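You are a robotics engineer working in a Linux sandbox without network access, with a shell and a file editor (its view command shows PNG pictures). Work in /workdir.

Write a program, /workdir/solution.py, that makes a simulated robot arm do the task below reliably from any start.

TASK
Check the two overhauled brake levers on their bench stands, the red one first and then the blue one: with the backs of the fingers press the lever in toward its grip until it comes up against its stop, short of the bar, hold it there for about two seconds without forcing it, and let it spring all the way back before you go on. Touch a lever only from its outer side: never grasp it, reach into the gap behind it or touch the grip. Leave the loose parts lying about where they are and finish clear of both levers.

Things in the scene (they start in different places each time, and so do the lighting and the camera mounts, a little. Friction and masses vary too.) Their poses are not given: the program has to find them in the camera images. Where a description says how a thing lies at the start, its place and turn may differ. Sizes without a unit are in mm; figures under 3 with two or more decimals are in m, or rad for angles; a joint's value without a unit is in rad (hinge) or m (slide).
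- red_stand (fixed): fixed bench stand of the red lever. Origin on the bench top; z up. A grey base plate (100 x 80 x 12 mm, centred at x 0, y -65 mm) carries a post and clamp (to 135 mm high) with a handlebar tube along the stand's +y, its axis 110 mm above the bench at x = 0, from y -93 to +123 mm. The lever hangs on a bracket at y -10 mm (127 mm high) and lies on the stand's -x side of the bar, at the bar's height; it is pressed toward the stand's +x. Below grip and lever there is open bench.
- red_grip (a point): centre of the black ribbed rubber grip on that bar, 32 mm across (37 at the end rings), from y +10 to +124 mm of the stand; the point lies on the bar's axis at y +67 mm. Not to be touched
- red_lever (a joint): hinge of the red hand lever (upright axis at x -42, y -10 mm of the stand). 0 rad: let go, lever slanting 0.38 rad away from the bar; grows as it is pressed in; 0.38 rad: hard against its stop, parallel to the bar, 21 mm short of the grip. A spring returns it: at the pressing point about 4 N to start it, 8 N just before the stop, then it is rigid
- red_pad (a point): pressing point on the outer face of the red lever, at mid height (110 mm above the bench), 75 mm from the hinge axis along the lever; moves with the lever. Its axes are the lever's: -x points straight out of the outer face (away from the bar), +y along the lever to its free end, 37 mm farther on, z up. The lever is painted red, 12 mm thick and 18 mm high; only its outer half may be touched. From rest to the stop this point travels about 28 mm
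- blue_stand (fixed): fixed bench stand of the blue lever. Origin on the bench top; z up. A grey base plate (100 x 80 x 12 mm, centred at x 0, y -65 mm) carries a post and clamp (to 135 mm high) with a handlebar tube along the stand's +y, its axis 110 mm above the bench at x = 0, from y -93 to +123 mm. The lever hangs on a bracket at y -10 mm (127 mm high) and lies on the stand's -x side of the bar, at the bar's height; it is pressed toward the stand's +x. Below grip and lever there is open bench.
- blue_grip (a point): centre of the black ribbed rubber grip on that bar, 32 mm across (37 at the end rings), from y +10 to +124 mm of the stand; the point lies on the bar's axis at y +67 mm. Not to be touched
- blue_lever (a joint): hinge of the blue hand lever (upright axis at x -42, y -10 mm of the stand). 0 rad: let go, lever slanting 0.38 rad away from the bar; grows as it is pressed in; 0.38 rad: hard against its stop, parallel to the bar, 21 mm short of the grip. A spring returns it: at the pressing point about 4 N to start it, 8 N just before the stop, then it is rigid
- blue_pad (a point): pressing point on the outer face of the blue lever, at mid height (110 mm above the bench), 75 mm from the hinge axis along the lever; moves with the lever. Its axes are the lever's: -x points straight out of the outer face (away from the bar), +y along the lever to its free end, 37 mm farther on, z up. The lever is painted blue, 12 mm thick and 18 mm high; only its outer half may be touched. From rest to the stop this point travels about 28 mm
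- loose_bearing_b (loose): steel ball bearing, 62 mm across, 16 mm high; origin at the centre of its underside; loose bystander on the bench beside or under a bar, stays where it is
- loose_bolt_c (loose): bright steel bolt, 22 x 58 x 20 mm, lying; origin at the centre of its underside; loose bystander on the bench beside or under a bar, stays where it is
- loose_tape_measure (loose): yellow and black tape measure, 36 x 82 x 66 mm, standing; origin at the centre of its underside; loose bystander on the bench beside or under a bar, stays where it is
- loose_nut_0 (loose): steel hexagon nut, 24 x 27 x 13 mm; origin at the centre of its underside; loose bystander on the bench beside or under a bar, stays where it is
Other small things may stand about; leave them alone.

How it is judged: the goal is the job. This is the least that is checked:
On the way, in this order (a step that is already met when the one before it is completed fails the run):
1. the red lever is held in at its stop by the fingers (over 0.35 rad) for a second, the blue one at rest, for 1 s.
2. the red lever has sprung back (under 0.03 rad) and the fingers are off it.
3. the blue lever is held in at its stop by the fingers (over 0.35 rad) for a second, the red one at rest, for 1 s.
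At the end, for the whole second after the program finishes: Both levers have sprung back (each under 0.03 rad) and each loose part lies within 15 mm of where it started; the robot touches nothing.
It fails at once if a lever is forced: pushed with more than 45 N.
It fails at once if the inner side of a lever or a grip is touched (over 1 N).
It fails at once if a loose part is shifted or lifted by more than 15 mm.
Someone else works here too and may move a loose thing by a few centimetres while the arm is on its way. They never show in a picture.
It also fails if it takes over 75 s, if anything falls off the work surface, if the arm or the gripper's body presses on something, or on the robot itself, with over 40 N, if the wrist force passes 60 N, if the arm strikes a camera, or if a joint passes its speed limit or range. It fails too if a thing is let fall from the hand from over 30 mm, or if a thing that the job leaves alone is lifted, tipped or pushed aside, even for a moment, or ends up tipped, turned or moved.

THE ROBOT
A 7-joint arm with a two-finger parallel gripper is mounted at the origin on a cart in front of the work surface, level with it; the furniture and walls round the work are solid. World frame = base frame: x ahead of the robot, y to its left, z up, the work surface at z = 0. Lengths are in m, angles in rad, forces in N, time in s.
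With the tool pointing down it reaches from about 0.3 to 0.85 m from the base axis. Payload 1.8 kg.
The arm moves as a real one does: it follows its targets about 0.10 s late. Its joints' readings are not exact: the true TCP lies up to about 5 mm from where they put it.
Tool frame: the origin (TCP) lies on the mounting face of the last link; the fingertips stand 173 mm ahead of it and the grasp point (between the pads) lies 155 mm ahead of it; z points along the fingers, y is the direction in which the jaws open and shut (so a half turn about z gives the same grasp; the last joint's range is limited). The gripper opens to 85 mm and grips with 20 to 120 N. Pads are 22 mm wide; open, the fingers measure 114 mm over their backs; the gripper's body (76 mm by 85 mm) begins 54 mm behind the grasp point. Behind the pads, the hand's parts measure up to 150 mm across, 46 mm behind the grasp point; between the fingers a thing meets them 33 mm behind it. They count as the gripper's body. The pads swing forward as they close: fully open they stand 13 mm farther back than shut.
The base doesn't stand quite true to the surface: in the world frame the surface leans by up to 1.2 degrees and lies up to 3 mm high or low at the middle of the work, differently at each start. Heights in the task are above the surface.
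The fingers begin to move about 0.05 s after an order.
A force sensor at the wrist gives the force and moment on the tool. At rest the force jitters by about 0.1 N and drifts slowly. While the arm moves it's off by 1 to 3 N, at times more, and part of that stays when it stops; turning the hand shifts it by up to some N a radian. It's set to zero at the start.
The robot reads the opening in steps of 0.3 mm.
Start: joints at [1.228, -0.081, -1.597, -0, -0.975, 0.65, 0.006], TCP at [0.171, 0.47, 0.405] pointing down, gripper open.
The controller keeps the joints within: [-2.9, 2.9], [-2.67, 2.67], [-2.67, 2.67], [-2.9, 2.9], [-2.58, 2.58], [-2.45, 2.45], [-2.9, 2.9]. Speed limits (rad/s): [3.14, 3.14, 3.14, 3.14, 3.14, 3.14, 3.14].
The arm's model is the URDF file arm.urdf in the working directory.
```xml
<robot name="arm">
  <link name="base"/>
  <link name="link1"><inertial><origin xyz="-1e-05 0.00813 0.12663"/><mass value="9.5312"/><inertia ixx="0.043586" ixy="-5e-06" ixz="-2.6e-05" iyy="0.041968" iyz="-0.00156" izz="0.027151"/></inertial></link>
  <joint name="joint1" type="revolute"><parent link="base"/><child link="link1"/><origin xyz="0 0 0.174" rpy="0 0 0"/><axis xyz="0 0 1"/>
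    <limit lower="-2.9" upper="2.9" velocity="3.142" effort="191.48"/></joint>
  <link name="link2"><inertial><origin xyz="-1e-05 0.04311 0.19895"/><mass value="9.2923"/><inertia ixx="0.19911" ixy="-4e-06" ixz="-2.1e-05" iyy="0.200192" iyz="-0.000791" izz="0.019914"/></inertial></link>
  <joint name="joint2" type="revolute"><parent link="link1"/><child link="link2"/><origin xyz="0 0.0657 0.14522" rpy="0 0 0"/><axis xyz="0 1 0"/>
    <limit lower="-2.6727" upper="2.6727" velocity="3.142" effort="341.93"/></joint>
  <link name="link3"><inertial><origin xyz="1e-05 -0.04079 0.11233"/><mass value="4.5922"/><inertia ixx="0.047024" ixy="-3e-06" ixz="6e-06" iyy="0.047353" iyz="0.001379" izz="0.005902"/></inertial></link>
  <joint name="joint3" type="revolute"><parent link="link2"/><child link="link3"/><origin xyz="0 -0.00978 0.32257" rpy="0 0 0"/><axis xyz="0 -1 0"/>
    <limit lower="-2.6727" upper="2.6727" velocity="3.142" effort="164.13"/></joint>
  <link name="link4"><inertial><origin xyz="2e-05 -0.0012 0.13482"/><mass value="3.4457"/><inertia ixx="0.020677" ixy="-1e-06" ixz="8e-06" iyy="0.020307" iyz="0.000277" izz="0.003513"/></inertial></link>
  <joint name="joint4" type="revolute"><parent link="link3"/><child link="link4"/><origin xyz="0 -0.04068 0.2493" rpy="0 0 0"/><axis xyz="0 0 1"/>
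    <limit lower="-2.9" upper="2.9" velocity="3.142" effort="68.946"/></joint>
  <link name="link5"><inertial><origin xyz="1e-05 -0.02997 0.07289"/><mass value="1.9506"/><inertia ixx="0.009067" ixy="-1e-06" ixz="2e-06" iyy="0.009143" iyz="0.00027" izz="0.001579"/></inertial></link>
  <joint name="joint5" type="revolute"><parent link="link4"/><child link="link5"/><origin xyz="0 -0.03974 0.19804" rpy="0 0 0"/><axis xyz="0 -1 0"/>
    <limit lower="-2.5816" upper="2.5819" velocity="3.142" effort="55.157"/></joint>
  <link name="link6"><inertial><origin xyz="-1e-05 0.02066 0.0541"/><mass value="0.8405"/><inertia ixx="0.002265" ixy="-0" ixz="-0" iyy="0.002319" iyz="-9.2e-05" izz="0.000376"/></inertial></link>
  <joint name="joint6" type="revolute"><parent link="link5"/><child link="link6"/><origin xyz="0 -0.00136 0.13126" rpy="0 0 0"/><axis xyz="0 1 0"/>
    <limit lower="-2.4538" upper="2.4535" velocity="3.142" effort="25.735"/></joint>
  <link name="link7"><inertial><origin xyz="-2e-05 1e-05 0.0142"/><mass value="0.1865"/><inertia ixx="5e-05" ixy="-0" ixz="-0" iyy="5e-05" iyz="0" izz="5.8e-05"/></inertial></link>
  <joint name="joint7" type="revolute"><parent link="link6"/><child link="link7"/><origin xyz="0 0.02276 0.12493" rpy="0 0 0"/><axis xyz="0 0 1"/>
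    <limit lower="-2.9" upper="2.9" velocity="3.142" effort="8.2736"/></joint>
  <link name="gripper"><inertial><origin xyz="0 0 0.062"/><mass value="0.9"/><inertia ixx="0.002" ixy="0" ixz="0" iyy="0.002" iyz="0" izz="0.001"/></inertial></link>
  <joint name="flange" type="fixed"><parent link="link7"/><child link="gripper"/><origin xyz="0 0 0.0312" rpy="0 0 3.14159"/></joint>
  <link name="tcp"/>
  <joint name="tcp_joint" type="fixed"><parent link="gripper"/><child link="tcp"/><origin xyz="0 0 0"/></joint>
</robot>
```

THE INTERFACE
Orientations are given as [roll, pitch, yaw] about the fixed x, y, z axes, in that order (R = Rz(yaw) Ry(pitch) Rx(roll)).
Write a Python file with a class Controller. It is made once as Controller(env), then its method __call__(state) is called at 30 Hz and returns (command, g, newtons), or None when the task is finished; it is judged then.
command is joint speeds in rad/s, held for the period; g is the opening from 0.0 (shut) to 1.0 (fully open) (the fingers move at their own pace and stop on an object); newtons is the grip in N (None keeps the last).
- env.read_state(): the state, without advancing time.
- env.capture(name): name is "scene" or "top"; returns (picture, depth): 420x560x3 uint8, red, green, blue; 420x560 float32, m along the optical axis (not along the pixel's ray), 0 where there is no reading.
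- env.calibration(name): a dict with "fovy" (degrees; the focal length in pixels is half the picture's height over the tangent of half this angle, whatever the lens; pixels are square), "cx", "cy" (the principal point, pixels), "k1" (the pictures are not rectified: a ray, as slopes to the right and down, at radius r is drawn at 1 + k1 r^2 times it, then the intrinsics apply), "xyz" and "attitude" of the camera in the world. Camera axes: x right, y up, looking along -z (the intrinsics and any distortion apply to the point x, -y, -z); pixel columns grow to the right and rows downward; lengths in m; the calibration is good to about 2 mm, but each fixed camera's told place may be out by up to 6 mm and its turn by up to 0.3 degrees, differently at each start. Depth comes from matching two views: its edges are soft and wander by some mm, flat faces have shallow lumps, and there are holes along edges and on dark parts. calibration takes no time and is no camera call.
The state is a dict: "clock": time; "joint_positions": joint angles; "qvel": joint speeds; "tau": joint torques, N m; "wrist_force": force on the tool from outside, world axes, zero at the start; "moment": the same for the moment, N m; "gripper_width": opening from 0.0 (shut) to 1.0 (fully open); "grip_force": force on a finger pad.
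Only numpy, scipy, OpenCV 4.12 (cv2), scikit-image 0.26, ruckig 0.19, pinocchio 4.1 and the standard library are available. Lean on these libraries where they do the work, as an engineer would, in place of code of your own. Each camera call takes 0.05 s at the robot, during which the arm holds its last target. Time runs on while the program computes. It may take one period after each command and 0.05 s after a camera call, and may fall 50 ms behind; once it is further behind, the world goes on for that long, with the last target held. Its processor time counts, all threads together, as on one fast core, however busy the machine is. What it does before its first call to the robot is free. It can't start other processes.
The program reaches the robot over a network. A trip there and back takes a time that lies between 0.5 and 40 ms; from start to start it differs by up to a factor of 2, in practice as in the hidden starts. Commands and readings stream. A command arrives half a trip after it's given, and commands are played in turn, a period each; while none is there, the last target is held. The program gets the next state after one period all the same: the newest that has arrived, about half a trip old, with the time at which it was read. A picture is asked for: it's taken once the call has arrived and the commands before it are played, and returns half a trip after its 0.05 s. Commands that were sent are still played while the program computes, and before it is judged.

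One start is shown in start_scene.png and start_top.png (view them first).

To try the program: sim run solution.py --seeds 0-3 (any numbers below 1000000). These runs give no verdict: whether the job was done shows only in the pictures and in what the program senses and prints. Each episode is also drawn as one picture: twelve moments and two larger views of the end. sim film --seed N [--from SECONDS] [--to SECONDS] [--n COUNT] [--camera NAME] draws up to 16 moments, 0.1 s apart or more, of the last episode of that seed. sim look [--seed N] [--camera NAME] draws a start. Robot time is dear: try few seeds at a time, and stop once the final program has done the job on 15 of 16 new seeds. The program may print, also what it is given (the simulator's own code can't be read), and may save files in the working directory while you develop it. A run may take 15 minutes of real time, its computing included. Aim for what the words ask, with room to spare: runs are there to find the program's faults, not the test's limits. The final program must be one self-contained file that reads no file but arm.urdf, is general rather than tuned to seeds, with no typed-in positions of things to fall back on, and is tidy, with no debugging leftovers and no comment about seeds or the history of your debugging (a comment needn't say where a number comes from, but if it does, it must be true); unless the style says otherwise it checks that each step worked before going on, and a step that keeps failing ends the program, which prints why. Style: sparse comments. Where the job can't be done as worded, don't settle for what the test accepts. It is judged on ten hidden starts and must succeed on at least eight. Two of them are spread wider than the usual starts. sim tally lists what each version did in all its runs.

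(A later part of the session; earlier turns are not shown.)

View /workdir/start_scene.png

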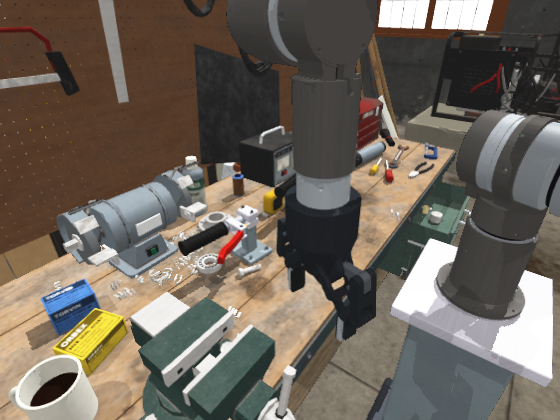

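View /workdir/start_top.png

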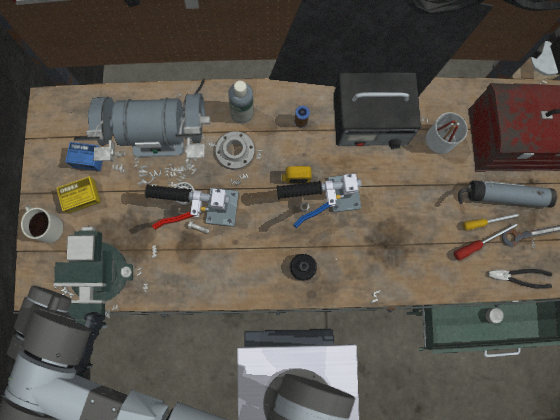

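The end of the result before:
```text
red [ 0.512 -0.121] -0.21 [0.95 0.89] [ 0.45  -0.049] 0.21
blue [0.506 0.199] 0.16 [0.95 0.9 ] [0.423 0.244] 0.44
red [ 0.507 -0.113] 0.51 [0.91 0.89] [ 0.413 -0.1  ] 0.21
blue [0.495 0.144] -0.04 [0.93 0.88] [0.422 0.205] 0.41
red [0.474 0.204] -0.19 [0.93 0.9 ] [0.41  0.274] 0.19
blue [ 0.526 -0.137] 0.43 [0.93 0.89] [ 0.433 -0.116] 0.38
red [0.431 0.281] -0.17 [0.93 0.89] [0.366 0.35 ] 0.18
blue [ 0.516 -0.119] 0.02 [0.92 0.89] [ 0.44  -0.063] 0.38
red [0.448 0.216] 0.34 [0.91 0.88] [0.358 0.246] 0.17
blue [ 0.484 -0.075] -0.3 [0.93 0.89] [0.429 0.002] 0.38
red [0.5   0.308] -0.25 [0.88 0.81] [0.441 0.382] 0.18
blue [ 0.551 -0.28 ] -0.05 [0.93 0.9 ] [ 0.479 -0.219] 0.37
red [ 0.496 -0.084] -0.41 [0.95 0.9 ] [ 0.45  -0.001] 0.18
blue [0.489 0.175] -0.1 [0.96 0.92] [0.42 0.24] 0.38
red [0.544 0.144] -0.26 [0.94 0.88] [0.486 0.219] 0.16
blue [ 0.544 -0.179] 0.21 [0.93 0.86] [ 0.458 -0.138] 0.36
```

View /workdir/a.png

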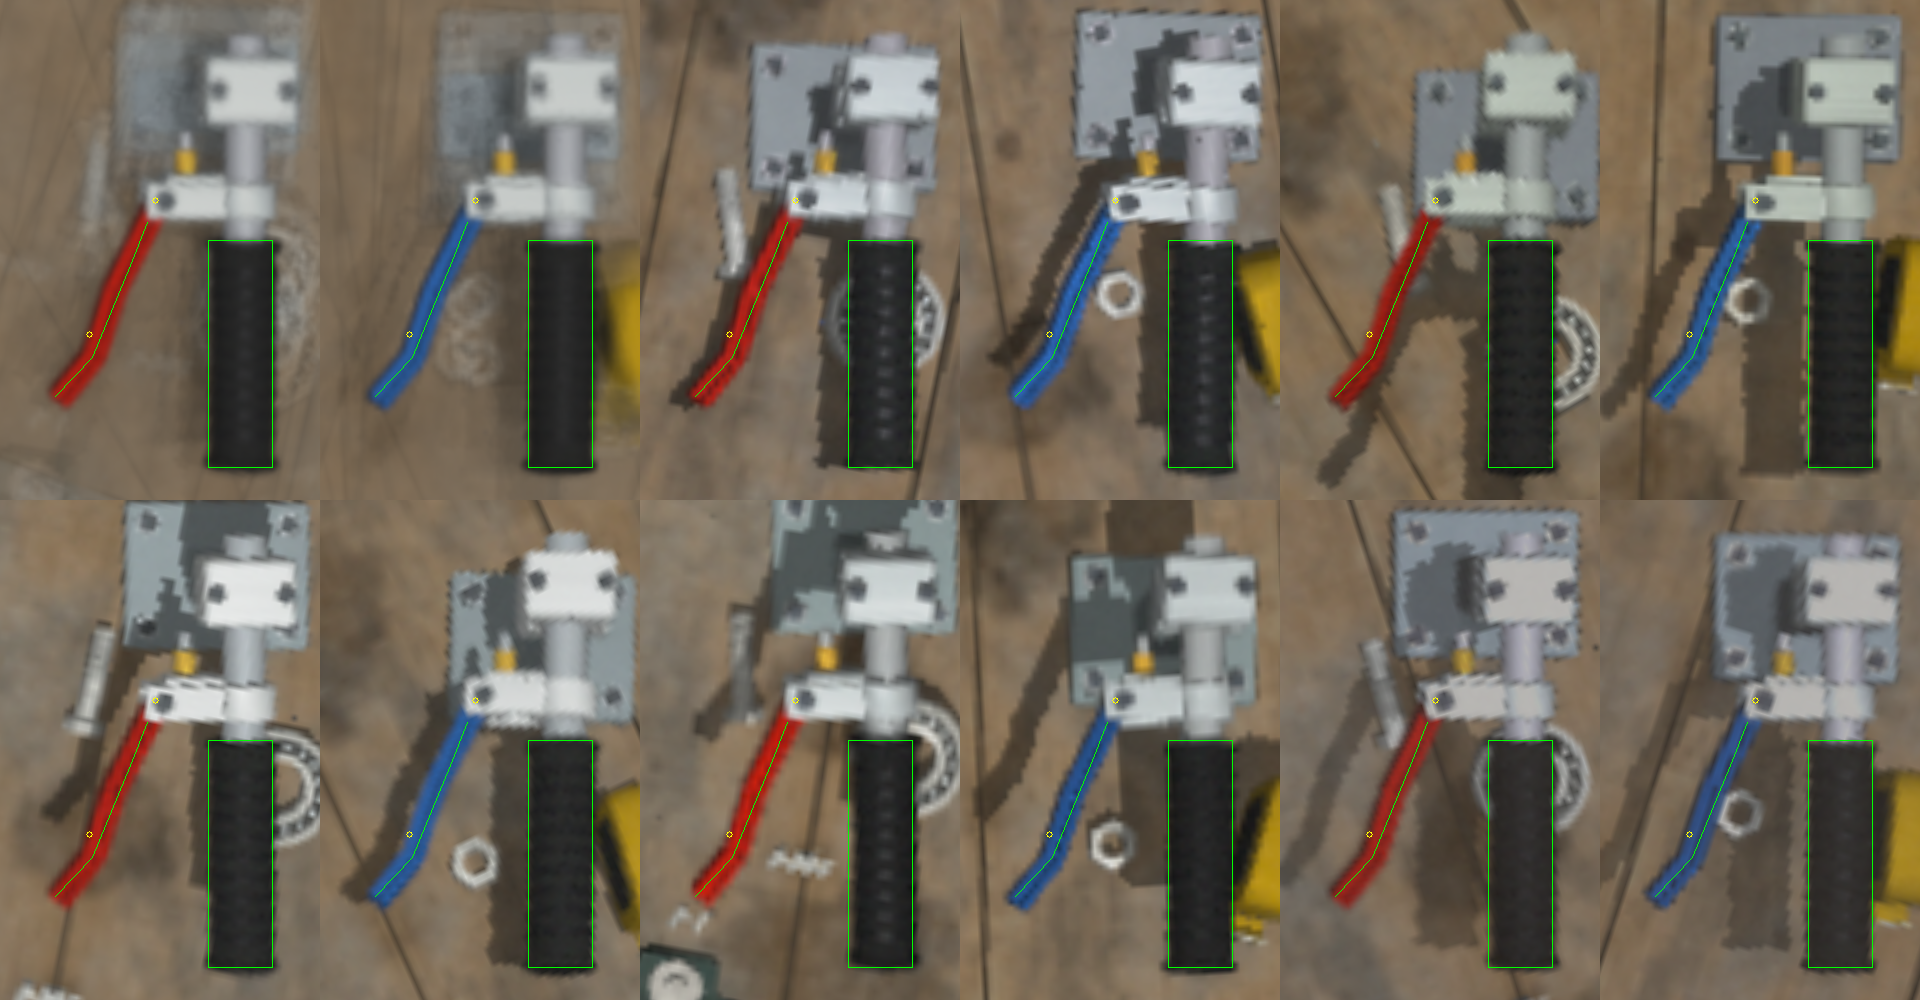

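```bash
cd /workdir; cp solution.py percep.py; cat percep.py > exp.py; cat >> exp.py <<'E'

class Arm:
    def __init__(self, posture):
        self.model = pin.buildModelFromUrdf("arm.urdf")
        self.data = self.model.createData()
        self.frame = self.model.getFrameId("tcp")
        self.posture = posture.copy()
    def tip(self,q):
        pin.framesForwardKinematics(self.model,self.data,q)
        return self.data.oMf[self.frame].act(np.array([0,0,.173]))
    def solve(self, pose, q):
        c,s=np.cos(pose[3]),np.sin(pose[3])
        R=np.array([[-s,c,0],[c,s,0],[0,0,-1.]])
        p=np.array(pose[:3])+[0,0,.173]
        q=q.copy()
        for _ in range(100):
            J=pin.computeFrameJacobian(self.model,self.data,q,self.frame,pin.LOCAL_WORLD_ALIGNED)
            M=pin.updateFramePlacement(self.model,self.data,self.frame)
            e=np.r_[p-M.translation,pin.log3(R@M.rotation.T)]
            Ji=np.linalg.pinv(J)
            pull=(self.posture-q)*[0,1,1,1,1,1,0]
            dq=Ji@e+0.5*(pull-Ji@(J@pull))
            q+=dq*min(1,.3/max(abs(dq).max(),1e-9))
            if abs(dq).max()<1e-5: break
        return q

class Controller:
    def __init__(s,env):
        s.env=env; s.state=env.read_state(); s.q=s.state['joint_positions'].copy(); s.arm=Arm(s.q); s.gen=s.run(); s.log=[]; s.ph=0
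    def __call__(s,st):
        s.state=st
        q=next(s.gen,None)
        if q is None:
            import pickle,time; pickle.dump(s.log,open(f'log_{time.time_ns()}.pkl','wb')); return None
        s.log.append(np.r_[st['clock'],s.ph,s.arm.tip(s.q),s.arm.tip(st['joint_positions']),st['wrist_force'],st['gripper_width'],st['moment'],s.q-st['joint_positions']])
        v=(q-s.q)/DT; s.q=q
        return v,0.,60.
    def prof(s,a,b,v,acc):
        n=len(a); i=InputParameter(n); i.current_position=list(a); i.target_position=list(b); i.max_velocity=[v]*n; i.max_acceleration=[acc]*n; i.max_jerk=[acc*6]*n
        from ruckig import Synchronization
        i.synchronization=Synchronization.Phase
        T=Trajectory(n); Ruckig(n).calculate(i,T)
        for t in np.arange(DT,T.duration+DT,DT): yield np.array(T.at_time(min(t,T.duration))[0])
    def wait(s,t):
        for _ in range(round(t/DT)): yield s.q
    def run(s):
        S=Survey(Camera(s.env,'top'),3); print(S.plane)
        stands=[S.find_stand(c) for c in CHANNEL]
        yield from s.wait(1.5)
        cv2.imwrite('grip.png',s.env.capture('scene')[0][...,::-1])
        for st in stands:
            z=bench_height(S.plane*[1,1,.25],st.xy)+.096
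            def pose(d,z=z):
                a=np.clip(d/.07,0,SWING)
                return np.r_[st.lever([-.006-.0145+d-a*.07,.07],a),z,st.yaw+SWING-a]
            s.ph=1
            q=s.q.copy(); p=pose(-.03,.25); q[0]=np.arctan2(p[1],p[0]); q[6]=q[0]-p[3]+np.pi/2
            g=s.arm.solve(p,q); print(q,g)
            yield from s.prof(s.q,g,1.,2.)
            s.ph=2
            for p in s.prof(pose(-.03,.25),pose(-.03),.15,.4): yield s.arm.solve(p,s.q)
            s.ph=3
            yield from s.wait(.7)
            f0=s.state['wrist_force'].copy(); d=-.03; s.ph=4
            while d<.045 and np.linalg.norm(s.state['wrist_force']-f0)<14:
                d+=DT*(.015 if d<.012 else .005); yield s.arm.solve(pose(d),s.q)
            print(d); s.ph=5
            yield from s.wait(2)
            s.ph=6
            for (x,) in s.prof([d],[-.03],.025,.1): yield s.arm.solve(pose(x),s.q)
            s.ph=7
            yield from s.wait(.5)
            for p in s.prof(pose(-.03),pose(-.03,.25),.15,.4): yield s.arm.solve(p,s.q)
E
sim run exp.py --seeds 0; ls pics
cat > pl.py <<'E'
import pickle,glob,numpy as np
np.set_printoptions(suppress=True,linewidth=200,precision=1)
L=np.array(pickle.load(open(sorted(glob.glob('log_*'))[-1],'rb')))
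for r in L[::5]: print('%.2f %d'%(r[0],r[1]),r[2:5]*1e3,(r[5:8]-r[2:5])*1e3,r[8:11],'%.2f'%r[11],r[15:]*1e3)
E
python pl.py
```

```text
seed 0: ran (35.54 s, 0.11 s of it while the program computed)
  peaks (forces smoothed over 0.04 s; joint_speed as a share of its limit): {'wrist_N': 16.17, 'joint_speed': 0.32}
  printed:
    [-0.00016621  0.01198186  0.00163907]
    [ 6.16644444e-01 -7.56718681e-02 -1.60900629e+00  1.33510759e-03
     -9.77188295e-01  6.50239874e-01  1.99307196e+00] [ 6.23529005e-01 -2.26439610e-01 -1.68309747e+00 -6.65742411e-17
     -1.04608670e+00  6.38848089e-01 -1.14163348e+00]
    0.02200000000000001
    [-3.57243264e-01 -2.26437395e-01 -1.68309452e+00 -8.26192167e-18
     -1.04609369e+00  6.38841839e-01  4.06934875e-01] [-3.50093961e-01 -2.74124912e-01 -1.72020715e+00 -4.43321424e-17
     -1.06809388e+00  6.27416531e-01 -2.72750582e+00]
    0.02583333333333332
seed 0 drawn, picture: /workdir/pics/film_9_0.png
1 run
film_9_0.png
0.00 0 [168.3 464.2 222.5] [0. 0. 0.] [0. 0. 0.] 1.00 [0. 0. 0. 0. 0. 0. 0.]
0.46 0 [168.3 464.2 222.5] [-0.2 -0.3 -0.5] [-0.1 -0.3 -0.3] 0.86 [-0.  -0.3  0.6 -0.1  0.1 -0.2  0.1]
0.62 0 [168.3 464.2 222.5] [-0.2 -0.3 -0.4] [-0.4 -0.1 -0.7] 0.57 [-0.  -0.3  0.5 -0.1  0.2 -0.2  0.1]
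0.79 0 [168.3 464.2 222.5] [-0.1 -0.2 -0.3] [-0.3  0.2 -0.5] 0.27 [-0.1 -0.3  0.4 -0.   0.1 -0.1  0. ]
0.96 0 [168.3 464.2 222.5] [-0.1 -0.1 -0.1] [-0.4 -0.1 -0. ] 0.00 [-0.1 -0.1  0.2 -0.1  0.1 -0.1  0. ]
1.12 0 [168.3 464.2 222.5] [-0.  -0.  -0.1] [-0.1  0.1 -0.1] 0.00 [-0.  -0.1  0.1 -0.   0.  -0.   0.1]
1.29 0 [168.3 464.2 222.5] [-0.1 -0.  -0.1] [-0.1 -0.1 -0. ] 0.00 [-0.1 -0.1  0.1 -0.  -0.  -0.1  0.1]
1.46 0 [168.3 464.2 222.5] [-0.1 -0.1 -0.1] [-0.1 -0.  -0.4] 0.00 [-0.  -0.1  0.2 -0.   0.1 -0.1  0. ]
1.62 0 [168.3 464.2 222.5] [-0.1 -0.1 -0.2] [-0.1  0.1  0.2] 0.00 [-0.1 -0.1  0.2 -0.1  0.1 -0.1  0. ]
1.79 1 [168.3 464.2 222.5] [-0.1 -0.1 -0.2] [-0.1  0.2 -0.3] 0.00 [-0.1 -0.1  0.2 -0.   0.  -0.1  0.1]
2.02 1 [170.4 463.1 222.8] [-2.2  1.  -0.4] [ 0.   0.2 -0.2] 0.00 [-4.9 -1.4 -0.4 -0.  -0.5 -0.1 -9. ]
2.19 1 [183.2 456.  224.3] [-10.1   6.8  -0.1] [-1.4  0.3 -0.9] 0.00 [-23.7  -5.5  -4.5  -0.4  -3.8  -0.8 -38.6]
2.36 1 [207.8 440.7 227.2] [-16.   15.6   3.4] [-1.3  0.8 -0.8] 0.00 [-42.1  -7.9 -12.6  -0.5  -9.   -1.9 -73.5]
2.52 1 [240.7 416.8 231.3] [-19.   23.    6.5] [-2.2  0.1  0.1] 0.00 [ -56.2  -10.9  -20.9   -0.5  -10.9   -3.4 -100.6]
2.69 1 [272.8 388.9 235.4] [-17.2  24.5   6.4] [-1.   0.3 -0.4] 0.00 [ -57.4  -11.2  -20.9   -0.6  -10.7   -3.5 -105.1]
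2.86 1 [301.9 358.5 239.4] [-14.7  25.6   6.6] [-0.4 -0.7  0.3] 0.00 [ -57.1  -10.9  -20.9   -0.8  -10.7   -3.5 -105.3]
3.02 1 [327.8 326.1 243.2] [-12.2  26.6   6.8] [-1.  -1.5  2.4] 0.00 [ -57.   -10.7  -20.9   -1.   -10.7   -3.5 -105.3]
3.19 1 [348.7 294.6 246.6] [-8.3 24.9  7.3] [-0.9 -1.1  0.7] 0.00 [-51.   -8.9 -20.3  -1.1 -10.   -3.5 -94.7]
3.36 1 [361.2 272.4 248.8] [-2.6 17.8  8.2] [-0.6 -1.6 -0.6] 0.00 [-33.   -4.2 -18.1  -1.1  -7.9  -3.4 -63. ]
3.52 1 [366.7 261.8 249.9] [ 2.  10.   9.1] [-0.2 -0.4 -0.8] 0.00 [-14.1   0.7 -15.8  -1.1  -5.6  -3.1 -28.1]
3.69 2 [367.4 260.4 250. ] [4.7 4.2 9.3] [-0.9 -0.5 -0. ] 0.00 [ -1.5   4.2 -13.6  -0.1  -3.4  -1.8  -3.4]
3.86 2 [367.4 260.4 248.1] [ 4.7  3.6 10.7] [-1.1  0.  -0. ] 0.00 [ -0.8   5.2 -15.7   0.4  -1.6  -3.3  -0.1]
4.03 2 [367.4 260.4 237. ] [ 4.4  3.  17.5] [-1.3  0.7  0.6] 0.00 [ -0.8   7.6 -27.5   1.1   4.8 -11.6   0. ]
4.19 2 [367.4 260.4 215.6] [ 4.2  2.8 24.6] [-0.3 -1.   0.5] 0.00 [ -0.6  13.7 -36.8   1.1  10.6 -19.8   0. ]
4.36 2 [367.4 260.4 190.6] [ 5.   3.1 25.4] [-1.3 -0.2 -0.8] 0.00 [ -0.1  15.6 -36.6   1.1  10.8 -21.3   0.1]
4.53 2 [367.4 260.4 165.6] [ 5.4  3.3 24.2] [-0.4  1.1 -0.6] 0.00 [ -0.   15.6 -34.7   1.   11.2 -20.6   0.1]
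4.69 2 [367.4 260.4 140.6] [ 6.2  3.7 24.1] [-1.7 -1.4  0.4] 0.00 [  0.   17.3 -33.4   1.5  11.9 -20.    0. ]
4.86 2 [367.4 260.4 117.2] [ 6.7  3.9 22.6] [-0.3 -0.9 -0.2] 0.00 [  0.   18.1 -29.8   1.6  11.4 -17.6   0. ]
5.03 2 [367.4 260.4 102.8] [ 6.4  3.8 15.7] [-0.6 -0.2 -0.9] 0.00 [  0.   12.7 -20.5   1.6   6.1 -10.    0.1]
5.19 2 [367.4 260.4  98.9] [6.8 4.1 9.7] [-1.3 -0.8 -0.5] 0.00 [  0.    6.6 -13.4   1.5  -0.3  -2.3   0.1]
5.36 3 [367.4 260.4  98.9] [7.6 4.6 9.1] [-1.1  0.1  0.3] 0.00 [ -0.    5.7 -12.6   1.6  -2.1  -0.2   0. ]
5.53 3 [367.4 260.4  98.9] [7.6 4.6 9. ] [-1.1 -0.3  0.1] 0.00 [  0.    5.7 -12.5   1.6  -2.1  -0.2   0. ]
5.69 3 [367.4 260.4  98.9] [7.5 4.6 8.9] [-1.1 -0.1  0.2] 0.00 [ -0.    5.7 -12.5   1.6  -2.   -0.2   0. ]
5.86 3 [367.4 260.4  98.9] [7.3 4.4 8.7] [-1.1 -0.1 -0.1] 0.00 [ -0.    5.6 -11.9   1.6  -2.1  -0.2   0. ]
6.03 4 [368.3 260.6  98.9] [6.2 4.2 8.6] [-0.9  0.1  0.1] 0.00 [-0.9  8.4 -9.4  1.6 -1.1  0.6 -0.8]
6.19 4 [370.8 261.1  98.9] [3.8 2.9 6.3] [-1.2 -0.4 -0.1] 0.00 [-1.7 10.1 -3.4  1.6 -0.   2.3 -1.3]
6.36 4 [373.2 261.6  98.9] [4.2 3.1 6.1] [-1.  -0.1 -0.2] 0.00 [-1.5  9.4 -3.4  1.6 -0.2  3.8 -1.4]
6.53 4 [375.7 262.   98.9] [5.3 3.8 7.8] [-1.5 -0.5 -0.1] 0.00 [-1.4  9.6 -6.7  1.6 -0.3  2.1 -1.3]
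6.69 4 [378.1 262.5  98.9] [5.6 3.9 8.3] [-0.5  0.1  0.2] 0.00 [-1.4  9.6 -7.6  1.6 -0.3  1.4 -1.4]
6.86 4 [380.6 263.   98.9] [5.7 3.9 8.5] [-1.1 -0.2  0.1] 0.00 [-1.4  9.6 -8.   1.6 -0.3  1.1 -1.3]
7.03 4 [383.1 263.5  98.9] [5.7 3.9 8.6] [-1.1 -0.2 -0.1] 0.00 [-1.4  9.6 -8.1  1.6 -0.3  1.  -1.3]
7.19 4 [385.5 264.   98.9] [5.7 3.9 8.6] [-1.1  0.1  0.4] 0.00 [-1.4  9.5 -8.2  1.6 -0.3  0.9 -1.2]
7.36 4 [388.  264.5  98.9] [5.2 3.8 8.6] [-2.3  0.2  0.9] -0.00 [-1.5  9.6 -8.1  1.3  0.1 -0.1 -1.3]
7.53 4 [390.4 264.9  98.9] [3.1 3.3 8.6] [-7.   1.3  3.7] -0.00 [-2.3  9.9 -8.   0.3  2.1 -3.4 -1.2]
7.69 4 [392.9 265.4  98.9] [3.  3.6 8.5] [-7.6  2.4  3.8] -0.00 [-2.6  9.8 -8.1 -0.   2.  -3.2 -1.2]
7.86 4 [395.3 265.9  98.9] [2.9 3.7 8.6] [-7.8  2.8  4.2] -0.00 [-2.8  9.7 -8.  -0.2  1.9 -3.2 -1.1]
8.03 4 [397.7 266.7  98.9] [2.7 3.6 8.5] [-8.4  3.1  3.7] -0.00 [-2.5 10.  -7.8 -0.5  2.2 -3.3 13.5]
8.19 4 [400.1 267.8  98.9] [2.6 3.3 8.6] [-8.6  3.4  4.7] -0.00 [-2.3 10.2 -7.6 -0.4  2.4 -3.6 24. ]
8.36 4 [402.5 268.8  98.9] [2.4 3.2 8.6] [-9.   1.5  4.9] -0.00 [-2.4 10.1 -7.6 -0.4  2.7 -4.1 24.1]
8.53 4 [404.9 269.8  98.9] [2.1 3.1 8.5] [-9.1  2.9  4.8] -0.00 [-2.5 10.1 -7.7 -0.3  3.  -4.7 24. ]
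8.69 4 [407.3 270.7  98.9] [1.9 3.  8.5] [-9.2  2.   5.5] -0.00 [-2.6 10.  -7.7 -0.3  3.2 -5.1 23.8]
8.86 4 [408.8 271.1  98.9] [2.6 3.1 8.5] [-9.5  2.   5.3] -0.00 [ -2.1   7.3 -10.2  -0.2   2.5  -6.2  12.3]
9.03 4 [409.7 271.4  98.9] [2.6 3.1 8.5] [-9.4  1.8  6.2] -0.00 [ -2.    6.8 -10.7  -0.3   2.5  -6.6   9.3]
9.19 4 [410.5 271.6  98.9] [2.6 3.1 8.5] [-9.4  1.6  6. ] -0.00 [ -2.1   6.8 -10.6  -0.3   2.5  -6.8   9.2]
9.36 4 [411.3 271.9  98.9] [2.5 3.1 8.5] [-9.4  2.2  6.2] -0.00 [ -2.1   6.9 -10.6  -0.3   2.6  -6.9   9.1]
9.53 4 [412.2 272.1  98.9] [2.3 3.  8.5] [-9.5  2.   6. ] -0.00 [ -2.2   6.8 -10.6  -0.3   2.7  -7.    9.1]
9.69 4 [413.  272.3  98.9] [2.3 3.  8.5] [-9.5  1.9  6.4] -0.00 [ -2.1   6.8 -10.6  -0.3   2.8  -7.2   9.1]
9.86 4 [413.8 272.5  98.9] [2.3 3.  8.5] [-10.1   1.7   6.5] -0.00 [ -2.2   6.8 -10.7  -0.4   2.9  -7.3   9. ]
10.03 4 [414.7 272.7  98.9] [2.1 2.9 8.5] [-10.    2.3   6. ] -0.00 [ -2.2   6.8 -10.6  -0.4   2.9  -7.5   9. ]
10.19 4 [415.5 272.9  98.9] [2.1 2.9 8.5] [-9.9  2.4  6.9] -0.00 [ -2.2   6.8 -10.7  -0.4   3.   -7.6   8.9]
10.36 4 [416.4 273.1  98.9] [2.  2.9 8.5] [-10.    1.5   6.8] -0.00 [ -2.3   6.8 -10.7  -0.4   3.1  -7.8   8.9]
10.53 4 [417.2 273.2  98.9] [1.9 2.9 8.5] [-10.3   2.    7.2] -0.00 [ -2.3   6.8 -10.7  -0.4   3.2  -8.    8.9]
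10.69 4 [418.1 273.4  98.9] [1.2 2.8 8.5] [-11.4   2.6   8.3] -0.00 [ -2.7   6.8 -10.7  -0.8   3.8  -9.1   8.8]
10.86 5 [418.4 273.4  98.9] [1.  2.9 8.5] [-13.    3.2   9. ] -0.00 [ -2.7   5.7 -11.9  -1.2   4.  -10.6   3.3]
11.03 5 [418.4 273.4  98.9] [1.  2.9 8.5] [-13.    3.4   8.9] -0.00 [ -2.7   5.4 -12.2  -1.2   4.  -10.7   1.8]
11.19 5 [418.4 273.4  98.9] [0.9 2.9 8.5] [-13.    3.4   8.9] -0.00 [ -2.7   5.4 -12.1  -1.2   4.  -10.7   1.7]
11.36 5 [418.4 273.4  98.9] [0.9 2.9 8.5] [-13.1   3.4   8.8] -0.00 [ -2.7   5.4 -12.1  -1.3   4.  -10.7   1.7]
11.53 5 [418.4 273.4  98.9] [0.9 2.9 8.5] [-13.    3.3   8.8] -0.00 [ -2.7   5.4 -12.1  -1.3   4.  -10.7   1.7]
11.69 5 [418.4 273.4  98.9] [1.  2.9 8.5] [-13.1   3.4   8.9] -0.00 [ -2.7   5.5 -12.1  -1.2   4.  -10.7   1.7]
11.86 5 [418.4 273.4  98.9] [1.  2.9 8.5] [-12.9   3.5   9. ] -0.00 [ -2.7   5.4 -12.1  -1.2   4.  -10.7   1.7]
12.03 5 [418.4 273.4  98.9] [1.  2.9 8.5] [-13.1   3.3   8.7] -0.00 [ -2.7   5.4 -12.2  -1.3   4.  -10.7   1.7]
12.19 5 [418.4 273.4  98.9] [1.  2.9 8.5] [-13.    3.4   8.7] -0.00 [ -2.7   5.4 -12.2  -1.2   4.  -10.7   1.7]
12.36 5 [418.4 273.4  98.9] [1.  2.9 8.5] [-12.9   3.2   8.6] -0.00 [ -2.7   5.4 -12.1  -1.2   4.  -10.7   1.7]
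12.53 5 [418.4 273.4  98.9] [0.9 2.9 8.5] [-13.    3.3   8.7] -0.00 [ -2.7   5.4 -12.1  -1.2   4.  -10.7   1.8]
12.69 5 [418.4 273.4  98.9] [0.9 2.9 8.5] [-13.    3.3   8.7] -0.00 [ -2.7   5.4 -12.1  -1.2   4.  -10.7   1.7]
12.86 6 [418.3 273.4  98.9] [1.  2.9 8.5] [-13.    3.3   8.7] -0.00 [ -2.6   5.2 -12.4  -1.2   3.9 -10.9   0.4]
13.03 6 [416.6 273.1  98.9] [2.8 3.2 8.5] [-12.8   2.7   8.8] -0.00 [ -1.2   0.6 -16.8  -1.2   2.4 -12.3 -17.3]
13.19 6 [412.7 272.2  98.9] [6.4 3.6 8.7] [-12.1   2.7   4.7] -0.00 [  1.9  -8.  -25.2  -1.   -1.1 -15.3 -33.7]
13.36 6 [408.5 271.   98.9] [9.4 4.1 8.7] [-9.3  3.6  1.3] -0.00 [  4.5  -9.3 -26.   -0.9  -6.  -13.8 -35.8]
13.53 6 [404.4 269.6  98.9] [10.2  4.7  8.8] [-9.7  5.2  0.4] -0.00 [  4.7  -9.4 -26.   -1.2  -7.4 -12.6 -36. ]
13.69 6 [400.4 268.   98.9] [10.5  5.3  8.8] [-9.   5.8 -0.3] -0.00 [  4.3  -9.6 -26.   -1.3  -8.  -11.5 -36. ]
13.86 6 [396.5 266.1  98.9] [10.6  5.8  8.8] [-9.6  6.  -0.9] -0.00 [  4.1  -9.6 -25.9  -1.9  -8.4 -10.7 -31.8]
14.03 6 [392.4 265.3  98.9] [11.   5.5  8.8] [-9.2  6.1 -1.4] -0.00 [  5.3  -8.7 -25.1  -2.2  -8.6  -9.8   1. ]
14.19 6 [388.3 264.5  98.9] [11.1  5.5  8.8] [-8.4  5.6 -1.7] -0.00 [  5.5  -8.7 -25.1  -2.   -8.6  -9.7   4.7]
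14.36 6 [384.2 263.7  98.9] [11.2  5.1  8.8] [-7.6  4.2 -2.1] -0.00 [  6.   -8.6 -24.9  -1.5  -8.6  -9.7   4.9]
14.53 6 [380.2 262.9  98.9] [13.1  4.9  9.1] [-3.2  1.  -1.3] -0.00 [  7.2  -8.6 -25.2   0.2  -9.8  -7.6   4.4]
14.69 6 [376.1 262.1  98.9] [13.7  5.6 10. ] [-0.9 -0.  -0. ] 0.00 [  6.3  -5.  -23.5   0.9  -8.7  -3.1   3.4]
14.86 6 [372.  261.3  98.9] [11.1  5.2  9.2] [-1.4 -0.3 -0.5] 0.00 [  3.9  -2.5 -19.9   0.9  -6.2  -2.6   2.9]
15.03 6 [368.5 260.6  98.9] [9.5 5.2 8.9] [-1.3 -0.3 -0.3] 0.00 [  2.2  -0.  -17.3   0.9  -4.8  -1.9   2.2]
15.19 6 [367.4 260.4  98.9] [7.6 4.8 8.8] [-0.8  0.2  0.1] 0.00 [  0.3   4.5 -13.2   0.9  -2.7  -0.8   0.7]
15.36 7 [367.4 260.4  98.9] [7.1 4.7 8.7] [-0.9 -0.2 -0.1] 0.00 [ -0.1   5.6 -12.    0.9  -2.2  -0.3   0.1]
15.53 7 [367.4 260.4  98.9] [7.1 4.7 8.7] [-1.1 -0.1 -0.2] 0.00 [ -0.1   5.6 -12.    0.9  -2.   -0.2   0. ]
15.69 7 [367.4 260.4  98.9] [7.2 4.4 8.7] [-0.9 -0.2 -0.1] 0.00 [ -0.1   5.6 -12.    1.5  -1.9  -0.2   0. ]
15.86 7 [367.4 260.4  99.3] [7.2 4.5 8.3] [-0.9 -0.  -0.1] 0.00 [ -0.2   5.1 -11.6   1.4  -2.4   0.3   0.1]
16.02 7 [367.4 260.4 106. ] [6.5 4.  1.9] [-0.8 -0.4 -0.2] 0.00 [-0.1 -0.7 -3.4  1.4 -7.   8.5 -0. ]
16.19 7 [367.4 260.4 123.7] [ 3.5  1.9 -7.7] [-0.8 -0.6 -1.5] 0.00 [ -0.1  -7.1  10.7   1.3 -12.6  15.9   0.1]
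16.36 7 [367.4 260.4 148.2] [ 6.2  3.7 -7.5] [-0.1 -1.2 -0.6] 0.00 [ -0.1  -6.5  11.1   1.5 -16.   20.3   0.1]
16.52 7 [367.4 260.4 173.2] [ 6.4  3.9 -6.3] [-1.2  1.   0.4] 0.00 [ -0.2  -3.6  11.2   1.4 -14.8  20.4   0. ]
16.69 7 [367.4 260.4 198.2] [ 5.9  3.5 -6.4] [-2.3  0.9 -0.2] 0.00 [ -0.1  -1.8  12.9   1.4 -13.5  20.6   0. ]
16.86 7 [367.4 260.4 222.9] [ 5.5  3.2 -6.2] [-0.3 -0.8  0.2] 0.00 [ -0.2   0.3  14.    1.4 -12.1  20.8   0. ]
17.02 7 [367.4 260.4 241.6] [ 5.5  3.2 -1. ] [-1.3  0.1  1.4] 0.00 [-0.1  3.5  6.4  1.5 -8.4 14.9  0. ]
17.19 7 [367.4 260.4 249.4] [5.3 3.1 5.8] [-0.8 -0.4  0.2] 0.00 [-0.1  5.2 -5.8  1.5 -4.1  5.4  0.1]
17.36 1 [367.4 260.4 250. ] [4.8 2.8 8.7] [-1.2 -0.3 -0.1] 0.00 [ -0.2   5.3 -11.5   1.5  -1.9   0.1  -0. ]
17.52 1 [369.7 256.7 250. ] [2.3 6.4 8.6] [-1.   0.3 -0.5] 0.00 [ -9.9   4.8 -11.9   1.4  -1.9  -0.4 -14.7]
17.69 1 [379.3 241.  250. ] [-2.7 15.6  9. ] [-2.4  1.  -0.2] 0.00 [-33.1   3.8 -13.4   1.1  -2.9  -0.8 -46.1]
17.86 1 [395.2 211.3 250. ] [-5.8 24.5 10.1] [-0.8  1.6 -0.4] 0.00 [-54.5   2.9 -16.1   1.1  -3.   -1.7 -81. ]
18.02 1 [412.6 170.3 250.1] [-4.9 30.7 11.8] [-2.9  0.2 -1.1] 0.00 [ -67.8    2.3  -20.     1.3   -3.4   -2.9 -103.2]
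18.19 1 [426.2 126.8 250.1] [-1.3 31.2 13.1] [-2.6 -2.3 -1.1] 0.00 [ -68.2    2.4  -22.2    1.5   -3.6   -4.1 -105.8]
18.36 1 [435.2  82.2 250.1] [ 1.5 30.8 13. ] [-0.9 -0.2  2.3] 0.00 [ -67.9    2.3  -22.1    1.4   -3.5   -5.3 -105.8]
18.52 1 [439.6  37.2 250.1] [ 4.6 30.4 13. ] [-1.8 -0.6 -0.4] 0.00 [ -67.8    2.4  -22.     1.4   -3.5   -5.4 -105.8]
18.69 1 [439.3  -7.9 250.1] [ 7.7 29.6 13. ] [-1.5  0.2 -0.6] 0.00 [ -67.8    2.5  -22.1    1.4   -3.5   -5.4 -105.9]
18.86 1 [434.5 -52.5 250.1] [10.6 28.6 13. ] [-1.2  2.1 -0.8] 0.00 [ -67.8    2.5  -22.1    1.4   -3.5   -5.5 -105.9]
19.02 1 [425.4 -95.5 250. ] [13.3 26.4 13. ] [-2.5 -1.1 -0.5] 0.00 [ -66.     2.7  -22.     1.5   -3.4   -5.4 -103.1]
19.19 1 [ 415.2 -128.3  250. ] [13.1 18.1 13. ] [-3.1 -0.7  0.9] 0.00 [-49.3   3.5 -21.4   1.7  -2.9  -5.4 -78.1]
19.36 1 [ 408.3 -146.5  250. ] [10.5  8.2 13. ] [-2.3 -1.8 -1.9] 0.00 [-27.2   4.7 -20.5   1.7  -2.3  -5.2 -43.5]
19.52 1 [ 406.3 -151.6  250. ] [ 7.4 -0.2 12.8] [-1.9 -1.5  0.1] 0.00 [ -7.    5.8 -19.3   1.7  -2.   -4.1 -11. ]
19.69 2 [ 406.2 -151.6  249.6] [ 5.7 -2.1 10.9] [-1.9 -0.7 -0.3] 0.00 [ -1.5   5.9 -15.6   1.4  -1.7  -2.7  -0.7]
19.86 2 [ 406.2 -151.6  242.8] [ 5.3 -2.1 15.2] [-2.  -1.1  0.1] 0.00 [ -1.2   7.1 -23.5   1.4   2.1  -8.3  -0.1]
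20.02 2 [ 406.2 -151.6  225.1] [ 3.7 -1.8 22. ] [-2.3 -0.9  0.2] 0.00 [ -0.6  11.  -34.5   1.5  10.5 -17.8   0. ]
20.19 2 [ 406.2 -151.6  200.6] [ 5.4 -2.6 25.9] [-1.8 -0.8  1.3] 0.00 [ -0.2  15.1 -38.6   1.5  10.6 -21.3   0. ]
20.36 2 [ 406.2 -151.6  175.6] [ 5.4 -2.6 24.1] [-2.9 -1.1 -0.5] 0.00 [ -0.   14.7 -35.7   1.4  11.2 -21.    0. ]
20.52 2 [ 406.2 -151.6  150.6] [ 6.2 -2.9 24. ] [-2.5 -1.8  0.3] 0.00 [ -0.   16.2 -34.6   1.4  11.8 -20.4   0.1]
20.69 2 [ 406.2 -151.6  125.7] [ 6.8 -3.1 23.9] [-0.6 -0.5 -0.9] 0.00 [ -0.   18.4 -32.8   1.4  12.7 -19.7   0. ]
20.86 2 [ 406.2 -151.6  105.5] [ 7.  -3.2 19.7] [-1.5 -1.2 -0. ] 0.00 [ -0.   16.6 -26.    1.4  10.  -14.7   0.1]
21.02 2 [ 406.2 -151.6   95.9] [ 7.  -3.2 12.6] [-2.3 -0.5 -0.4] 0.00 [  0.    9.9 -17.    1.4   3.4  -6.3   0. ]
21.19 3 [ 406.2 -151.6   94.8] [ 7.6 -3.4  8.7] [-1.7 -0.7  0.1] 0.00 [ -0.    5.6 -12.4   1.4  -1.5  -0.8   0. ]
21.36 3 [ 406.2 -151.6   94.8] [ 8.  -3.6  8.8] [-1.9 -0.5  0.3] 0.00 [ -0.    5.6 -12.4   1.4  -2.   -0.2   0. ]
21.52 3 [ 406.2 -151.6   94.8] [ 8.1 -3.6  8.8] [-2.  -0.3 -0. ] 0.00 [ -0.    5.7 -12.5   1.4  -2.1  -0.1   0. ]
21.69 3 [ 406.2 -151.6   94.8] [ 8.1 -3.6  8.8] [-1.9 -0.5  0.1] 0.00 [ -0.    5.7 -12.5   1.5  -2.1  -0.1   0. ]
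21.86 3 [ 406.2 -151.6   94.8] [ 7.6 -3.4  8.4] [-1.8 -0.7 -0. ] 0.00 [ -0.    5.6 -11.6   1.5  -2.1  -0.2   0. ]
22.02 4 [ 407.6 -150.2   94.8] [ 6.2 -4.9  8.3] [-1.9 -0.4  0.2] 0.00 [ 4.2  7.8 -9.7  1.5 -1.1  0.3  4.2]
22.19 4 [ 409.3 -148.4   94.8] [ 4.6 -5.6  6.9] [-1.7 -0.4 -0.4] 0.00 [ 7.2  7.5 -7.1  1.4 -0.9  1.1  4.4]
22.36 4 [ 411.1 -146.6   94.8] [ 3.9 -4.6  5.7] [-2.3 -0.  -0.4] 0.00 [ 5.5  7.3 -4.9  1.4 -0.8  1.8  3.8]
22.52 4 [ 412.8 -144.8   94.8] [ 6.3 -4.7  7.5] [-1.7 -0.5 -0. ] 0.00 [ 4.   7.5 -8.1  1.5 -1.3  2.5  3.5]
22.69 4 [ 414.5 -143.    94.8] [ 6.5 -4.4  8.1] [-2.1 -0.9  0.2] 0.00 [ 3.3  7.4 -9.5  1.5 -1.1  1.1  3.4]
22.86 4 [ 416.3 -141.2   94.8] [ 6.6 -4.3  8.3] [-1.4 -0.3 -0.2] 0.00 [ 3.1  7.4 -9.9  1.5 -1.1  0.6  3.3]
23.02 4 [ 418.  -139.4   94.8] [ 6.7 -4.3  8.4] [-2.3 -0.6 -0.1] 0.00 [  3.    7.5 -10.1   1.4  -1.1   0.5   3.3]
23.19 4 [ 419.7 -137.6   94.8] [ 6.7 -4.2  8.5] [-2.4 -0.8 -0.2] 0.00 [  3.1   7.5 -10.2   1.4  -1.1   0.3   3.2]
23.36 4 [ 421.5 -135.7   94.8] [ 6.8 -4.2  8.5] [-1.8 -0.5 -0.1] 0.00 [  3.1   7.5 -10.2   1.4  -1.1   0.3   3.2]
23.52 4 [ 423.2 -133.9   94.8] [ 6.8 -4.2  8.5] [-1.8 -0.3 -0.3] 0.00 [  3.1   7.5 -10.2   1.4  -1.1   0.3   3.2]
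23.69 4 [ 424.9 -132.1   94.8] [ 6.8 -4.2  8.5] [-2.8 -1.   0. ] 0.00 [  3.1   7.5 -10.2   1.5  -1.1   0.3   3.1]
23.86 4 [ 426.6 -130.3   94.8] [ 5.6 -5.1  8.5] [-4.7 -5.5  1.3] -0.00 [  4.3   7.6 -10.1   3.2  -0.2  -1.2   2.8]
24.02 4 [ 428.  -128.1   94.8] [ 5.4 -5.3  8.5] [-5.8 -5.2  1.5] -0.00 [  4.8   6.6 -11.    3.3  -0.2  -2.3  23.1]
24.19 4 [ 429.3 -125.9   94.8] [ 5.2 -5.3  8.5] [-5.8 -6.1  2.1] -0.00 [  4.9   6.7 -10.9   3.4   0.   -2.5  25.5]
24.36 4 [ 430.7 -123.7   94.8] [ 5.  -5.4  8.5] [-6.6 -6.5  2.5] -0.00 [  5.    7.  -10.7   3.6   0.3  -2.8  25.5]
24.52 4 [ 432.1 -121.5   94.8] [ 4.8 -5.4  8.5] [-6.6 -7.5  3.1] -0.00 [  5.1   7.1 -10.6   3.7   0.6  -3.1  25.4]
24.69 4 [ 433.7 -119.4   94.8] [ 4.5 -5.4  8.5] [-7.  -6.8  2.8] -0.00 [  5.2   7.3 -10.4   3.9   0.8  -3.4  25.2]
24.86 4 [ 434.2 -118.7   94.8] [ 5.1 -4.5  8.6] [-6.4 -7.3  3.1] -0.00 [  3.    6.2 -11.5   4.    0.5  -3.9   9. ]
25.02 4 [ 434.7 -118.1   94.8] [ 4.9 -4.5  8.5] [-6.7 -7.7  2.8] -0.00 [  3.1   6.2 -11.4   4.1   0.6  -4.    7.9]
25.19 4 [ 435.3 -117.4   94.8] [ 4.9 -4.5  8.6] [-7.  -7.9  3.2] -0.00 [  3.1   6.3 -11.4   4.1   0.7  -4.1   7.8]
25.36 4 [ 435.8 -116.7   94.8] [ 4.8 -4.6  8.5] [-7.4 -7.8  3.5] -0.00 [  3.1   6.3 -11.4   4.2   0.8  -4.3   7.8]
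25.52 4 [ 436.4 -116.1   94.8] [ 4.6 -4.7  8.5] [-7.  -8.   3.3] -0.00 [  3.2   6.3 -11.4   4.6   0.9  -4.5   7.8]
25.69 4 [ 437.  -115.4   94.8] [ 4.5 -4.7  8.6] [-7.9 -7.9  4. ] -0.00 [  3.2   6.3 -11.4   4.7   1.1  -4.7   7.8]
25.86 4 [ 437.6 -114.7   94.8] [ 4.4 -4.8  8.5] [-7.4 -7.9  4. ] -0.00 [  3.2   6.3 -11.4   4.8   1.1  -4.8   7.7]
26.02 4 [ 438.1 -114.1   94.8] [ 4.3 -4.8  8.6] [-7.9 -8.1  4.1] -0.00 [  3.3   6.4 -11.4   4.9   1.2  -4.9   7.7]
26.19 4 [ 438.7 -113.5   94.8] [ 4.2 -4.8  8.6] [-8.2 -8.3  3.8] -0.00 [  3.3   6.4 -11.3   5.    1.4  -5.1   7.7]
26.36 4 [ 439.3 -112.8   94.8] [ 4.1 -4.9  8.5] [-7.9 -8.7  4.2] -0.00 [  3.4   6.4 -11.3   5.1   1.4  -5.3   7.6]
26.52 4 [ 439.9 -112.2   94.8] [ 4.  -4.9  8.6] [-8.1 -8.   4.3] -0.00 [  3.4   6.4 -11.3   5.2   1.6  -5.5   7.6]
26.69 4 [ 440.6 -111.6   94.8] [ 3.9 -4.9  8.6] [-8.2 -8.2  4.5] -0.00 [  3.4   6.5 -11.3   5.3   1.6  -5.7   7.6]
26.86 4 [ 441.2 -111.    94.8] [ 3.8 -4.9  8.6] [-8.8 -8.6  4.7] -0.00 [  3.4   6.5 -11.3   5.4   1.8  -5.8   7.5]
27.02 4 [ 441.8 -110.4   94.8] [ 3.7 -5.   8.6] [-8.4 -9.   4.8] -0.00 [  3.5   6.5 -11.3   5.5   1.9  -6.    7.5]
27.19 4 [ 442.5 -109.8   94.8] [ 3.5 -5.   8.6] [-9.  -9.1  5.4] -0.00 [  3.5   6.5 -11.3   5.7   2.   -6.3   7.4]
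27.36 4 [ 443.1 -109.2   94.8] [ 2.8 -5.4  8.6] [-9.7 -9.8  5.6] -0.00 [  3.9   6.6 -11.2   6.6   2.5  -7.2   7.3]
27.52 5 [ 443.5 -108.9   94.8] [ 2.5 -5.5  8.6] [-10.2 -10.8   6.5] -0.00 [  3.5   6.1 -11.7   7.4   2.8  -8.2   2. ]
27.69 5 [ 443.5 -108.9   94.8] [ 2.5 -5.5  8.6] [-10.5 -10.9   6.4] -0.00 [  3.3   5.8 -12.    7.6   2.9  -8.6  -1.2]
27.86 5 [ 443.5 -108.9   94.8] [ 2.5 -5.5  8.6] [-10.6 -11.    6.5] -0.00 [  3.3   5.7 -12.    7.6   2.9  -8.6  -1.3]
28.02 5 [ 443.5 -108.9   94.8] [ 2.5 -5.5  8.6] [-10.5 -11.    6.5] -0.00 [  3.3   5.7 -12.1   7.6   2.9  -8.6  -1.3]
28.19 5 [ 443.5 -108.9   94.8] [ 2.5 -5.5  8.6] [-10.8 -11.    6.7] -0.00 [  3.3   5.7 -12.    7.6   2.9  -8.6  -1.4]
28.36 5 [ 443.5 -108.9   94.8] [ 2.5 -5.5  8.6] [-10.5 -10.9   6.6] -0.00 [  3.3   5.7 -12.1   7.6   2.9  -8.6  -1.3]
28.52 5 [ 443.5 -108.9   94.8] [ 2.4 -5.5  8.5] [-10.6 -10.9   6.5] -0.00 [  3.3   5.7 -12.    7.6   2.9  -8.6  -1.3]
28.69 5 [ 443.5 -108.9   94.8] [ 2.5 -5.5  8.6] [-10.7 -11.    6.6] -0.00 [  3.3   5.7 -12.    7.6   2.9  -8.5  -1.3]
28.86 5 [ 443.5 -108.9   94.8] [ 2.5 -5.5  8.6] [-10.5 -10.8   6.7] -0.00 [  3.3   5.7 -12.1   7.6   2.9  -8.6  -1.3]
29.02 5 [ 443.5 -108.9   94.8] [ 2.4 -5.5  8.6] [-10.7 -10.8   6.6] -0.00 [  3.4   5.7 -12.    7.6   2.9  -8.6  -1.4]
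29.19 5 [ 443.5 -108.9   94.8] [ 2.5 -5.5  8.6] [-10.7 -11.1   6.6] -0.00 [  3.3   5.7 -12.1   7.6   2.9  -8.6  -1.4]
29.36 5 [ 443.5 -108.9   94.8] [ 2.5 -5.5  8.6] [-10.5 -11.    6.5] -0.00 [  3.3   5.7 -12.    7.6   2.9  -8.6  -1.3]
29.52 6 [ 443.5 -108.9   94.8] [ 2.5 -5.5  8.6] [-10.6 -10.9   6.5] -0.00 [  3.3   5.7 -12.1   7.7   2.9  -8.6  -1.8]
29.69 6 [ 442.5 -109.8   94.8] [ 3.4 -4.6  8.6] [-10.7 -11.2   6.2] -0.00 [  1.    3.6 -13.9   7.6   2.   -9.2 -18.7]
29.86 6 [ 439.9 -112.3   94.8] [ 6.2 -2.6  8.6] [-10.2 -11.5   5.7] -0.00 [ -5.5  -2.2 -19.    8.3  -0.3 -10.3 -41.4]
30.02 6 [ 436.9 -115.5   94.8] [ 8.2 -1.   8.8] [-8.8 -7.9  0.3] -0.00 [ -8.6  -5.1 -21.8   6.8  -2.6 -11.3 -45.7]
30.19 6 [ 434.1 -118.8   94.8] [ 8.5 -0.7  8.8] [-8.4 -7.1  0.1] -0.00 [ -9.4  -4.7 -21.2   6.5  -4.6 -12.8 -45.9]
30.36 6 [ 431.6 -122.3   94.8] [ 8.6 -0.4  8.7] [-7.9 -6.  -1. ] -0.00 [ -9.9  -4.2 -20.7   6.1  -4.9 -12.4 -45.9]
30.52 6 [ 429.2 -126.    94.8] [ 8.7 -0.2  8.8] [-7.7 -5.4 -0.5] -0.00 [-10.3  -3.6 -20.2   5.9  -4.9 -12.  -45.9]
30.69 6 [ 427.1 -129.8   94.8] [8.7 0.  8.7] [-8.1 -4.1 -0.6] -0.00 [-10.7  -3.1 -19.7   5.7  -4.8 -11.6 -45.8]
30.86 6 [ 424.3 -132.8   94.8] [ 9.5 -0.5  8.7] [-7.3 -3.6 -1.2] -0.00 [-10.2  -5.  -21.3   5.4  -5.7 -11.5 -10.3]
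31.02 6 [ 421.4 -135.8   94.8] [10.5 -0.4  8.8] [-4.7 -1.5 -2.8] -0.00 [-10.4  -4.9 -21.2   4.5  -6.6  -9.8  -7.4]
31.19 6 [ 418.5 -138.8   94.8] [14.2 -1.1 10.1] [-1.5 -0.5  0.4] 0.00 [ -9.8  -1.7 -20.8   2.7  -8.   -1.8  -6.3]
31.36 6 [ 415.6 -141.9   94.8] [11.  -1.1  9.1] [-2.  -0.5 -0.1] 0.00 [ -7.2   0.9 -16.8   1.9  -4.9  -1.9  -5.8]
31.52 6 [ 412.7 -144.9   94.8] [10.2 -1.5  8.8] [-1.8 -0.6  0. ] 0.00 [ -5.8   2.  -15.4   1.6  -4.   -1.4  -5.5]
31.69 6 [ 409.8 -147.9   94.8] [ 9.8 -1.6  8.6] [-2.1 -0.1 -0.1] 0.00 [ -5.4   2.4 -14.8   1.5  -3.6  -1.2  -5.5]
31.86 6 [ 407.3 -150.5   94.8] [ 9.3 -1.9  8.6] [-1.9 -0.2  0.1] 0.00 [ -4.5   3.  -14.2   1.4  -3.1  -1.   -4.6]
32.02 6 [ 406.3 -151.6   94.8] [ 8.1 -3.   8.6] [-2.  -0.4  0.2] 0.00 [ -1.2   5.  -12.6   1.4  -2.2  -0.5  -1.5]
32.19 7 [ 406.2 -151.6   94.8] [ 7.7 -3.5  8.5] [-1.8 -0.5  0.1] 0.00 [ -0.    5.6 -11.9   1.4  -2.   -0.3  -0. ]
32.36 7 [ 406.2 -151.6   94.8] [ 7.7 -3.4  8.5] [-1.5 -0.5  0. ] 0.00 [ -0.    5.5 -11.9   1.4  -1.9  -0.2   0. ]
32.52 7 [ 406.2 -151.6   94.8] [ 7.7 -3.4  8.5] [-1.6 -0.4  0.1] 0.00 [ -0.    5.5 -11.9   1.4  -1.9  -0.2   0. ]
32.69 7 [ 406.2 -151.6   94.9] [ 7.7 -3.4  8.4] [-2.  -0.6  0.1] 0.00 [  0.    5.4 -11.8   1.4  -2.   -0.1   0.1]
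32.86 7 [ 406.2 -151.6   99.7] [ 7.3 -3.3  3.7] [-1.8 -0.7 -0.3] 0.00 [ 0.   0.8 -6.   1.4 -6.   5.8  0. ]
33.02 7 [ 406.2 -151.6  115.3] [ 3.6 -1.8 -6.6] [-2.5 -0.3 -1.4] 0.00 [  0.   -6.3   9.3   1.  -12.   14.7   0.1]
33.19 7 [ 406.2 -151.6  139.1] [ 6.4 -2.8 -7.9] [-0.3 -0.2  0.3] 0.00 [  0.   -7.4  11.4   1.  -16.6  20.2   0.1]
33.36 7 [ 406.2 -151.6  164.1] [ 7.  -3.  -6.5] [-1.1 -1.5  0.8] 0.00 [ -0.   -4.3  11.2   1.  -15.5  20.3   0.1]
33.52 7 [ 406.2 -151.6  189.1] [ 6.4 -2.8 -6.5] [-2.7 -0.8  0.4] 0.00 [  0.   -2.2  12.8   1.  -14.1  20.5   0. ]
33.69 7 [ 406.2 -151.6  214.1] [ 5.9 -2.6 -6.6] [-1.4 -0.3  0.2] 0.00 [ -0.   -0.2  14.4   0.9 -12.8  21.    0.1]
33.86 7 [ 406.2 -151.6  236. ] [ 5.7 -2.5 -3.7] [-0.2 -1.1  0.6] 0.00 [ -0.    2.6  10.9   1.  -10.1  17.9   0.1]
34.02 7 [ 406.2 -151.6  247.8] [ 5.7 -2.6  3.4] [-2.1 -1.3  1.5] 0.00 [-0.   4.9 -1.4  1.  -5.6  8.9  0.1]
34.19 7 [ 406.2 -151.6  250. ] [ 5.3 -2.4  8.3] [-1.9 -0.9 -0.1] 0.00 [ -0.1   5.4 -10.8   1.   -2.3   1.    0.1]
```

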